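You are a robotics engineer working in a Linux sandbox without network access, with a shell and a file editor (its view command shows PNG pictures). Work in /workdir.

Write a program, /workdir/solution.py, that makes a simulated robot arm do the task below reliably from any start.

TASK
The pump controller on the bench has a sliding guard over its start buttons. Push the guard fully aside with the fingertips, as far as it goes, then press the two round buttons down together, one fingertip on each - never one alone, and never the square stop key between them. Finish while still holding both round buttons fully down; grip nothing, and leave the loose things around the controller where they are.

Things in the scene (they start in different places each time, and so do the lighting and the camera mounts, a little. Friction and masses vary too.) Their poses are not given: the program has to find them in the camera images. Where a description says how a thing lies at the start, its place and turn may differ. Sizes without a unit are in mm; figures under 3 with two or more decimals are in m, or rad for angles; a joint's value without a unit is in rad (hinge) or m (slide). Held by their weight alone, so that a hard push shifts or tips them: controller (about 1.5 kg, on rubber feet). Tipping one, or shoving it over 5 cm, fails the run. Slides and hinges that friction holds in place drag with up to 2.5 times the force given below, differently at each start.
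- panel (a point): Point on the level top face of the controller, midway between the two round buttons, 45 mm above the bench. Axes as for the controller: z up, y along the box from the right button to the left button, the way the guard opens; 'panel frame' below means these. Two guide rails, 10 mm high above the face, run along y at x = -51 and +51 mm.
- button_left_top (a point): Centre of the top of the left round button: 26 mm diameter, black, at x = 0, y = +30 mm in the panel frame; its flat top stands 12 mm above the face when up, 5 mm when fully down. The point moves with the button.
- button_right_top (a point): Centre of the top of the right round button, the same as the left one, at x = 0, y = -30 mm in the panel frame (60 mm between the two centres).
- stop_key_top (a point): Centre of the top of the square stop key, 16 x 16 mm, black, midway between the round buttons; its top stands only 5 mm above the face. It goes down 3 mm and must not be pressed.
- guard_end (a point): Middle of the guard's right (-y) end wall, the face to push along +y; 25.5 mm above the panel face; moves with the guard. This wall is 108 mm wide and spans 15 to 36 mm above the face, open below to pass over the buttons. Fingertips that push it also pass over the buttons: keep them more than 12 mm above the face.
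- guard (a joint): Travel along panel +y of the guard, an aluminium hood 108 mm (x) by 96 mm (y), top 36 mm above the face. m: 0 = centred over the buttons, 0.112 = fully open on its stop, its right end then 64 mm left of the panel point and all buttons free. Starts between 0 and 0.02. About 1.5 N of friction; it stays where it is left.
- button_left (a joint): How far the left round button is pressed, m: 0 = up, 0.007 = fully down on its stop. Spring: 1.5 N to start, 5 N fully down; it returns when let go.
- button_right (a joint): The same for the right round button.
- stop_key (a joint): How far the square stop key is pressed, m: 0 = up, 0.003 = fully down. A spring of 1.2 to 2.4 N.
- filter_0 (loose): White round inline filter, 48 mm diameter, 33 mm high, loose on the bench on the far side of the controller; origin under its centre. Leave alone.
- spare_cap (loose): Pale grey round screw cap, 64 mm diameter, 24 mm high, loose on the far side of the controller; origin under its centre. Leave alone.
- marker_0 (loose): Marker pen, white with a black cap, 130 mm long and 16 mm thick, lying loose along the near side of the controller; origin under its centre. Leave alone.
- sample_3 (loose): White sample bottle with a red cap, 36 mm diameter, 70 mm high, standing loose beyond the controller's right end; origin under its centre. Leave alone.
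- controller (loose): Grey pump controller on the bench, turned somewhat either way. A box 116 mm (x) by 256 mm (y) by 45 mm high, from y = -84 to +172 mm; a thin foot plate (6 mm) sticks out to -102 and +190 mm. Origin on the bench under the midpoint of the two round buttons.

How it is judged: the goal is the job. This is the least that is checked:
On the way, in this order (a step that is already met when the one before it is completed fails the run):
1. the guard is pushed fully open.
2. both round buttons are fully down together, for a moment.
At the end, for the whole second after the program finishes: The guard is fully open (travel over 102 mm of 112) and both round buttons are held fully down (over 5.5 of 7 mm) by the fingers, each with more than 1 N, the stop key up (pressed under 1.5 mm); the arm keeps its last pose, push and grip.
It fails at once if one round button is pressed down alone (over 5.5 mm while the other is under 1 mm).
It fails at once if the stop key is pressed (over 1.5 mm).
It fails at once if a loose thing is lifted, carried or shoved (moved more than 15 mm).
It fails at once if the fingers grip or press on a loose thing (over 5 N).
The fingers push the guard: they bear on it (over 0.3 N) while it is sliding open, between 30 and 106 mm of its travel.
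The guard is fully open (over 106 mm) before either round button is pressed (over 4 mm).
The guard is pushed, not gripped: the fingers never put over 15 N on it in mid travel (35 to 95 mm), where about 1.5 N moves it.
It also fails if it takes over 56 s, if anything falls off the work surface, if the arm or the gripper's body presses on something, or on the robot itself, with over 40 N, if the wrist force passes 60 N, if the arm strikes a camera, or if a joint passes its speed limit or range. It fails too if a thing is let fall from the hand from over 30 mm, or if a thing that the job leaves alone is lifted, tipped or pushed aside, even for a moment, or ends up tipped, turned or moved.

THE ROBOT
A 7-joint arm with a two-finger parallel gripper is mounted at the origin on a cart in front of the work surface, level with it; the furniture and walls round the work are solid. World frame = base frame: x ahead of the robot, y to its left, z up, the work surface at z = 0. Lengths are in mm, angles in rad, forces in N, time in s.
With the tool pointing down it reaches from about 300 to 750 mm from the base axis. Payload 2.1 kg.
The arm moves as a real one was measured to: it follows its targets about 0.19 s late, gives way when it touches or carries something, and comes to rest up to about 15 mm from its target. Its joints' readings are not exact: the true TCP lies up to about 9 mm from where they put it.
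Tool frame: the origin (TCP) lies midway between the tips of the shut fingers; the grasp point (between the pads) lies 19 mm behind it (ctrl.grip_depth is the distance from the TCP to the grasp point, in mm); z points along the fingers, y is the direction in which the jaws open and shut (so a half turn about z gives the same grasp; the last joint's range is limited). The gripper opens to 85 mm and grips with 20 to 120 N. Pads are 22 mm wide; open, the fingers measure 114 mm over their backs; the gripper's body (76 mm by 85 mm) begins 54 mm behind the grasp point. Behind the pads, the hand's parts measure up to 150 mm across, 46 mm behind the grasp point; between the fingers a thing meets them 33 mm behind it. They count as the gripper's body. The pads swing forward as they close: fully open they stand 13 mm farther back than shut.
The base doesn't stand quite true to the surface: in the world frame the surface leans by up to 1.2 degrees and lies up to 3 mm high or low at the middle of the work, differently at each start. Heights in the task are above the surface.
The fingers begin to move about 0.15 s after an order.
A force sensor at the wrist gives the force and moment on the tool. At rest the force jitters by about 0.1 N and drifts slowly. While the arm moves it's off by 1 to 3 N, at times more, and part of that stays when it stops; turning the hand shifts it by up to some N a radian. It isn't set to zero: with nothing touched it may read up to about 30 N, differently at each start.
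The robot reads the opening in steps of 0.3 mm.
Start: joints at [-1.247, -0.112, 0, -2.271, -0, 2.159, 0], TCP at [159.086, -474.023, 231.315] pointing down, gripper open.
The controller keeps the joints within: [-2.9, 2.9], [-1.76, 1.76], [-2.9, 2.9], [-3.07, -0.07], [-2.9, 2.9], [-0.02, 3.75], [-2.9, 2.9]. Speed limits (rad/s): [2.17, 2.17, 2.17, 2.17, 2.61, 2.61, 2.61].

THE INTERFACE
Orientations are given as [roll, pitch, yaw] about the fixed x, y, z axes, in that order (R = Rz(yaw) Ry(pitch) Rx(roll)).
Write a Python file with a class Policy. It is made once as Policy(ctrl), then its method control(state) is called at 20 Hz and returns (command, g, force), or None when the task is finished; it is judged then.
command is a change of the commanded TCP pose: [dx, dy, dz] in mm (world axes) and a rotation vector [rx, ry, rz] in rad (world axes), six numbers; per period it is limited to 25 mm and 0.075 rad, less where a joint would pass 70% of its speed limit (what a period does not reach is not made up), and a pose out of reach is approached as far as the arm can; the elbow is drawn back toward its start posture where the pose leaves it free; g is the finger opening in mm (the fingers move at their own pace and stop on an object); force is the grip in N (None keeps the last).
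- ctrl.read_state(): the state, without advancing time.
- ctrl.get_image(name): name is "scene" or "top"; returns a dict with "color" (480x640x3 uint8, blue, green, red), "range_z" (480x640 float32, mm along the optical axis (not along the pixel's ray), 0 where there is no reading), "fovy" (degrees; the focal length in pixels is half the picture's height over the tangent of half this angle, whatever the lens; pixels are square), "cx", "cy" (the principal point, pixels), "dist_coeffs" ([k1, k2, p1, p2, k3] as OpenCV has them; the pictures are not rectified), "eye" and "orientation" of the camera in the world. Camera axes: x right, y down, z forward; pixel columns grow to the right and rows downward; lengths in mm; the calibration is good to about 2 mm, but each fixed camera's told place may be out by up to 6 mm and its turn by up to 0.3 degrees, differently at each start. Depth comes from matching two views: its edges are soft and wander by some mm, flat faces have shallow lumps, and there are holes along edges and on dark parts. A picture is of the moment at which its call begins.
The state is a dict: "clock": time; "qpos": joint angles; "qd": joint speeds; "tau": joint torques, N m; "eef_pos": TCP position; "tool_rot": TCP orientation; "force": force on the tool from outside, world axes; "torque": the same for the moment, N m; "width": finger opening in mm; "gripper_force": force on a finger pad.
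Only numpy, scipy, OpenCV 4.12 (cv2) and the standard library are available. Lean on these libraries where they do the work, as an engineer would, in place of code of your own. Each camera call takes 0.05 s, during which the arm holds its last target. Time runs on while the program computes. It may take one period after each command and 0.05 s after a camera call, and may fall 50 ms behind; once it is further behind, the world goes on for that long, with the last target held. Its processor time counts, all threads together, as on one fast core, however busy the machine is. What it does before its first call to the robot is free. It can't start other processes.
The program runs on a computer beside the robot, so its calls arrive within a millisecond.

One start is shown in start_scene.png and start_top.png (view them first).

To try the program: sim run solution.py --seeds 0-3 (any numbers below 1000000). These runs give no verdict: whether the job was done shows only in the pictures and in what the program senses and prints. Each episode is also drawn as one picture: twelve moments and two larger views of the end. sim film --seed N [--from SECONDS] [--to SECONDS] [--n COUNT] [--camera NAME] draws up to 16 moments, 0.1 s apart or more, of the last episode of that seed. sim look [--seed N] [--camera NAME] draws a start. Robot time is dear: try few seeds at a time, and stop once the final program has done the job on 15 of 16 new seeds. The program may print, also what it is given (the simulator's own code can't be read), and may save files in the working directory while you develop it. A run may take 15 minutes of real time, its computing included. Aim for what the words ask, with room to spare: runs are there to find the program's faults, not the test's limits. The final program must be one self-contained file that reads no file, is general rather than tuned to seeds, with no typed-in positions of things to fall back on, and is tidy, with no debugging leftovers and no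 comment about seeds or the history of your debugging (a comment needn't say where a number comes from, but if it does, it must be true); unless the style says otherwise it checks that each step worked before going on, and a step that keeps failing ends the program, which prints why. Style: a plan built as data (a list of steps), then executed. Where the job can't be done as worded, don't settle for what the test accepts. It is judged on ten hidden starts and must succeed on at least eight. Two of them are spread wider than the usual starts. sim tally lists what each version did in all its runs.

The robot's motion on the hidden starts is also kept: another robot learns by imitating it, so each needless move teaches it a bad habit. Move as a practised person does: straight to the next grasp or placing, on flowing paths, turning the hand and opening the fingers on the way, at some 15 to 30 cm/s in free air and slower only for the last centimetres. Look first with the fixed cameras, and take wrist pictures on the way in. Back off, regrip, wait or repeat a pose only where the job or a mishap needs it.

View /workdir/start_scene.png

View /workdir/start_top.png

```bash
cd /workdir; ls -la; sim --help; sim run --help; sim look --help; sim film --help; python3 -V; nproc
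```

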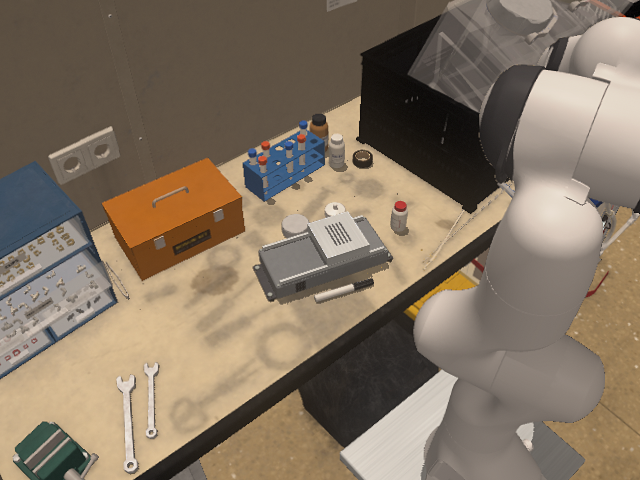

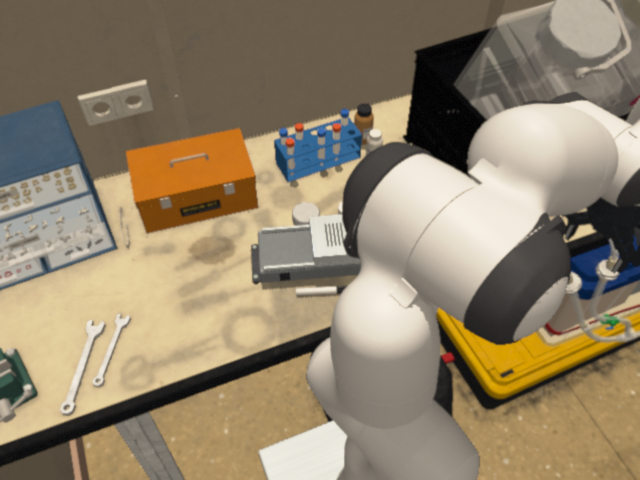

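```text
total 796
drwxr-xr-x  3 agent agent   4096 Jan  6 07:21 .
drwxr-xr-x 23 root  root    4096 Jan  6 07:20 ..
drwxr-xr-x  2 agent agent   4096 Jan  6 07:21 pics
-rw-r--r--  1 agent agent 403026 Jan  1  1970 start_scene.png
-rw-r--r--  1 agent agent 396137 Jan  1  1970 start_top.png
usage: sim [-h] {run,look,film,tally} ...

positional arguments:
  {run,look,film,tally}

options:
  -h, --help            show this help message and exit
usage: sim run [-h] [--seeds SEEDS] [--film] program

positional arguments:
  program

options:
  -h, --help     show this help message and exit
  --seeds SEEDS
  --film
usage: sim look [-h] [--seed SEED] [--camera CAMERA]

options:
  -h, --help       show this help message and exit
  --seed SEED
  --camera CAMERA
usage: sim film [-h] [--seed SEED] [--from START] [--to STOP] [--n N]
                [--camera CAMERA]

options:
  -h, --help       show this help message and exit
  --seed SEED
  --from START
  --to STOP
  --n N
  --camera CAMERA
Python 3.13.15
4
```

```bash
cd /workdir; mkdir -p dev; cat > dev/grab.py <<'E'
import numpy as np, pickle, time, os
class Policy:
    def __init__(s, ctrl):
        s.c=ctrl
    def control(s, st):
        d={n:s.c.get_image(n) for n in ("scene","top")}
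        d['scene2']=s.c.get_image('scene')
        d['state']=st
        k=0
        while os.path.exists(f'/workdir/dev/cap{k}.pkl'): k+=1
        pickle.dump(d,open(f'/workdir/dev/cap{k}.pkl','wb'))
        print(k,st, s.c.grip_depth, [a for a in dir(s.c) if not a.startswith('_')])
        for n in ("scene","top"): print({a:b for a,b in d[n].items() if a not in('color','range_z')})
        return None
E
sim run dev/grab.py --seeds 0-5; ls dev pics; python3 -c "import matplotlib"
```

```text
seed 0: ran (1.45 s)
  peaks (forces smoothed over 0.04 s; joint_speed as a share of its limit): {'wrist_N': 0.07, 'joint_speed': 0.0}
  printed:
    3 {'clock': 0.0, 'qpos': array([-1.24702122e+00, -1.11798488e-01,  4.11447721e-05, -2.27431675e+00,
           -1.48293276e-07,  2.15908067e+00,  4.03358005e-05]), 'qd': array([-3.04298801e-03, -1.21142145e-03, -2.60158705e-03,  9.40295967e-05,
            1.57625915e-03,  5.32101244e-03,  2.96230759e-04]), 'tau': array([ -0.09078574, -26.1738341 ,  -0.20762772,  22.95965557,
             0.57953568,   2.58980911,   0.08091255]), 'eef_pos': array([ 158.61436681, -472.58875918,  229.8122668 ]), 'tool_rot': array([ 3.1415878,  0.0034376, -1.2470206]), 'force': array([ 3.2443716 ,  5.96734656, -9.97818783]), 'torque': array([ 0.19196944, -0.01427838,  0.05205297]), 'gripper_force': 0.0, 'width': 85.412} 18.700000000000003 ['MotionError', 'get_image', 'grip_depth', 'read_state']
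    {'fovy': 42.72149802713088, 'cx': 314.67179767944145, 'cy': 240.38154184675085, 'dist_coeffs': array([-0.14559652,  0.        ,  0.        ,  0.        ,  0.        ]), 'eye': array([-156.02601954,  453.76660427, 1008.29916635]), 'orientation': array([-2.40491005,  0.02674688, -2.31779818])}
    {'fovy': 41.901863096264336, 'cx': 319.4806500730257, 'cy': 234.25069578183735, 'dist_coeffs': array([0.02979815, 0.        , 0.        , 0.        , 0.        ]), 'eye': array([-250.04243269,  194.64479246, 1107.1988931 ]), 'orientation': array([-2.47255828,  0.00602666, -1.91937411])}
seed 1: ran (1.45 s)
  peaks (forces smoothed over 0.04 s; joint_speed as a share of its limit): {'wrist_N': 0.05, 'joint_speed': 0.0}
  printed:
    2 {'clock': 0.0, 'qpos': array([-1.24699571e+00, -1.11783153e-01,  4.84653377e-06, -2.27435228e+00,
            7.20423644e-06,  2.15914693e+00, -1.08705873e-05]), 'qd': array([-0.00276066, -0.00056726,  0.00366011,  0.00267083,  0.00177134,
            0.00240244,  0.00215665]), 'tau': array([  0.42465558, -26.32764298,   0.35447018,  22.90687742,
             0.58495512,   2.57718067,   0.07918261]), 'eef_pos': array([ 158.61164945, -472.59163825,  229.79433792]), 'tool_rot': array([-3.14158718,  0.0034222 , -1.24698402]), 'force': array([ 0.81450229, -5.88016526, -2.57817267]), 'torque': array([ 0.01432544, -0.01133828,  0.01376535]), 'gripper_force': 0.0, 'width': 85.412} 18.700000000000003 ['MotionError', 'get_image', 'grip_depth', 'read_state']
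    {'fovy': 42.72149802713088, 'cx': 314.67179767944145, 'cy': 240.38154184675085, 'dist_coeffs': array([-0.14559652,  0.        ,  0.        ,  0.        ,  0.        ]), 'eye': array([-123.52828113,  484.4423721 , 1011.7823258 ]), 'orientation': array([-2.4045588 , -0.00702486, -2.268902  ])}
    {'fovy': 41.901863096264336, 'cx': 319.4806500730257, 'cy': 234.25069578183735, 'dist_coeffs': array([0.02979815, 0.        , 0.        , 0.        , 0.        ]), 'eye': array([-232.39218073,  197.46613196, 1108.51431519]), 'orientation': array([-2.50152206,  0.00694322, -1.96338602])}
seed 2: ran (1.45 s)
  peaks (forces smoothed over 0.04 s; joint_speed as a share of its limit): {'wrist_N': 0.06, 'joint_speed': 0.0}
  printed:
    0 {'clock': 0.0, 'qpos': array([-1.24694971e+00, -1.11771873e-01,  2.18736166e-05, -2.27431732e+00,
           -2.08429662e-05,  2.15917113e+00,  6.31247149e-06]), 'qd': array([ 0.00211189,  0.00058502,  0.00223228, -0.00241572,  0.00152563,
            0.00056306,  0.00062764]), 'tau': array([ -0.21384602, -26.13827671,  -0.34513141,  22.97066063,
             0.58019594,   2.59297935,   0.07693994]), 'eef_pos': array([ 158.64283385, -472.60283679,  229.80661672]), 'tool_rot': array([ 3.14157289,  0.00337431, -1.24692272]), 'force': array([-0.24497229, -2.08341018, -8.61392639]), 'torque': array([ 0.04631592, -0.12679748,  0.02801404]), 'gripper_force': 0.0, 'width': 85.412} 18.700000000000003 ['MotionError', 'get_image', 'grip_depth', 'read_state']
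    {'fovy': 42.72149802713088, 'cx': 314.67179767944145, 'cy': 240.38154184675085, 'dist_coeffs': array([-0.14559652,  0.        ,  0.        ,  0.        ,  0.        ]), 'eye': array([-164.59747851,  450.63855192, 1012.50980073]), 'orientation': array([-2.40327549,  0.01271109, -2.27916377])}
    {'fovy': 41.901863096264336, 'cx': 319.4806500730257, 'cy': 234.25069578183735, 'dist_coeffs': array([0.02979815, 0.        , 0.        , 0.        , 0.        ]), 'eye': array([-268.33620815,  173.11700888, 1125.84719796]), 'orientation': array([-2.48390385,  0.03390798, -1.94279142])}
seed 3: ran (1.45 s)
  peaks (forces smoothed over 0.04 s; joint_speed as a share of its limit): {'wrist_N': 0.07, 'joint_speed': 0.0}
  printed:
    1 {'clock': 0.0, 'qpos': array([-1.24693483e+00, -1.11799491e-01,  1.22065298e-05, -2.27434283e+00,
            4.21707087e-05,  2.15913130e+00,  1.46360418e-05]), 'qd': array([ 4.35316470e-04,  1.67695134e-03, -6.65938677e-04, -2.19325892e-03,
           -4.66182893e-04, -2.59472653e-03,  4.48894688e-05]), 'tau': array([ -0.54208126, -26.45412078,  -0.70726433,  22.85026366,
             0.57210625,   2.56866442,   0.08371545]), 'eef_pos': array([ 158.65033308, -472.58005824,  229.80539238]), 'tool_rot': array([-3.14155906,  0.00341204, -1.24696075]), 'force': array([2.87478748, 0.12059905, 0.52660324]), 'torque': array([-0.00492663, -0.04077412,  0.01823463]), 'gripper_force': 0.0, 'width': 85.412} 18.700000000000003 ['MotionError', 'get_image', 'grip_depth', 'read_state']
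    {'fovy': 42.72149802713088, 'cx': 314.67179767944145, 'cy': 240.38154184675085, 'dist_coeffs': array([-0.14559652,  0.        ,  0.        ,  0.        ,  0.        ]), 'eye': array([-171.45352085,  470.54028885,  999.69082346]), 'orientation': array([-2.38425713e+00,  2.25469599e-04, -2.25433073e+00])}
    {'fovy': 41.901863096264336, 'cx': 319.4806500730257, 'cy': 234.25069578183735, 'dist_coeffs': array([0.02979815, 0.        , 0.        , 0.        , 0.        ]), 'eye': array([-271.20558955,  181.90491693, 1104.26216774]), 'orientation': array([-2.46918837,  0.01639949, -1.92698513])}
seed 4: ran (1.45 s)
  peaks (forces smoothed over 0.04 s; joint_speed as a share of its limit): {'wrist_N': 0.06, 'joint_speed': 0.0}
  printed:
    5 {'clock': 0.0, 'qpos': array([-1.24698937e+00, -1.11788648e-01,  1.41954266e-05, -2.27431728e+00,
            1.26843624e-05,  2.15913005e+00, -4.16661106e-05]), 'qd': array([-9.64704129e-04, -1.43092976e-03, -1.58848374e-03,  5.87510933e-04,
            1.31959613e-03, -7.58300793e-04, -2.58237538e-05]), 'tau': array([  0.32995451, -26.43189035,   0.24371591,  22.86999751,
             0.57803485,   2.57359387,   0.07388412]), 'eef_pos': array([ 158.62331547, -472.59906699,  229.81141923]), 'tool_rot': array([-3.14158357,  0.00339858, -1.24694064]), 'force': array([-7.30457609, -0.7311622 , -2.14042003]), 'torque': array([-0.02905382,  0.19558272,  0.07047809]), 'gripper_force': 0.0, 'width': 85.412} 18.700000000000003 ['MotionError', 'get_image', 'grip_depth', 'read_state']
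    {'fovy': 42.72149802713088, 'cx': 314.67179767944145, 'cy': 240.38154184675085, 'dist_coeffs': array([-0.14559652,  0.        ,  0.        ,  0.        ,  0.        ]), 'eye': array([-132.90983681,  490.76894021, 1032.13171649]), 'orientation': array([-2.40694885, -0.01637216, -2.28383308])}
    {'fovy': 41.901863096264336, 'cx': 319.4806500730257, 'cy': 234.25069578183735, 'dist_coeffs': array([0.02979815, 0.        , 0.        , 0.        , 0.        ]), 'eye': array([-235.55426299,  198.34104138, 1103.91358963]), 'orientation': array([-2.47651925,  0.00891254, -1.95589668])}
seed 5: ran (1.45 s)
  peaks (forces smoothed over 0.04 s; joint_speed as a share of its limit): {'wrist_N': 0.06, 'joint_speed': 0.0}
  printed:
    4 {'clock': 0.0, 'qpos': array([-1.24698213e+00, -1.11791205e-01,  7.65100813e-06, -2.27435301e+00,
            1.73965459e-05,  2.15910620e+00, -4.94439348e-05]), 'qd': array([-0.00137842, -0.00283574,  0.00128699,  0.00021977,  0.00170525,
           -0.00297512, -0.00200927]), 'tau': array([ -0.14499501, -26.03269952,  -0.26849859,  23.00255052,
             0.5797125 ,   2.60079804,   0.08296366]), 'eef_pos': array([ 158.61766705, -472.57811007,  229.7944792 ]), 'tool_rot': array([-3.1415789 ,  0.0034556 , -1.24693474]), 'force': array([ 1.25389855, -6.97817785, -1.40480894]), 'torque': array([-0.47146952, -0.03918934, -0.21211215]), 'gripper_force': 0.0, 'width': 85.412} 18.700000000000003 ['MotionError', 'get_image', 'grip_depth', 'read_state']
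    {'fovy': 42.72149802713088, 'cx': 314.67179767944145, 'cy': 240.38154184675085, 'dist_coeffs': array([-0.14559652,  0.        ,  0.        ,  0.        ,  0.        ]), 'eye': array([-149.10183992,  475.34270261, 1009.78517757]), 'orientation': array([-2.37930013,  0.02057092, -2.2759495 ])}
    {'fovy': 41.901863096264336, 'cx': 319.4806500730257, 'cy': 234.25069578183735, 'dist_coeffs': array([0.02979815, 0.        , 0.        , 0.        , 0.        ]), 'eye': array([-273.6179902 ,  175.31583079, 1127.30638579]), 'orientation': array([-2.47233614,  0.02564792, -1.93553259])}
6 run
dev:
cap0.pkl
cap1.pkl
cap2.pkl
cap3.pkl
cap4.pkl
cap5.pkl
grab.py

pics:
Traceback (most recent call last):
  File "<string>", line 1, in <module>
    import matplotlib
ModuleNotFoundError: No module named 'matplotlib'
```

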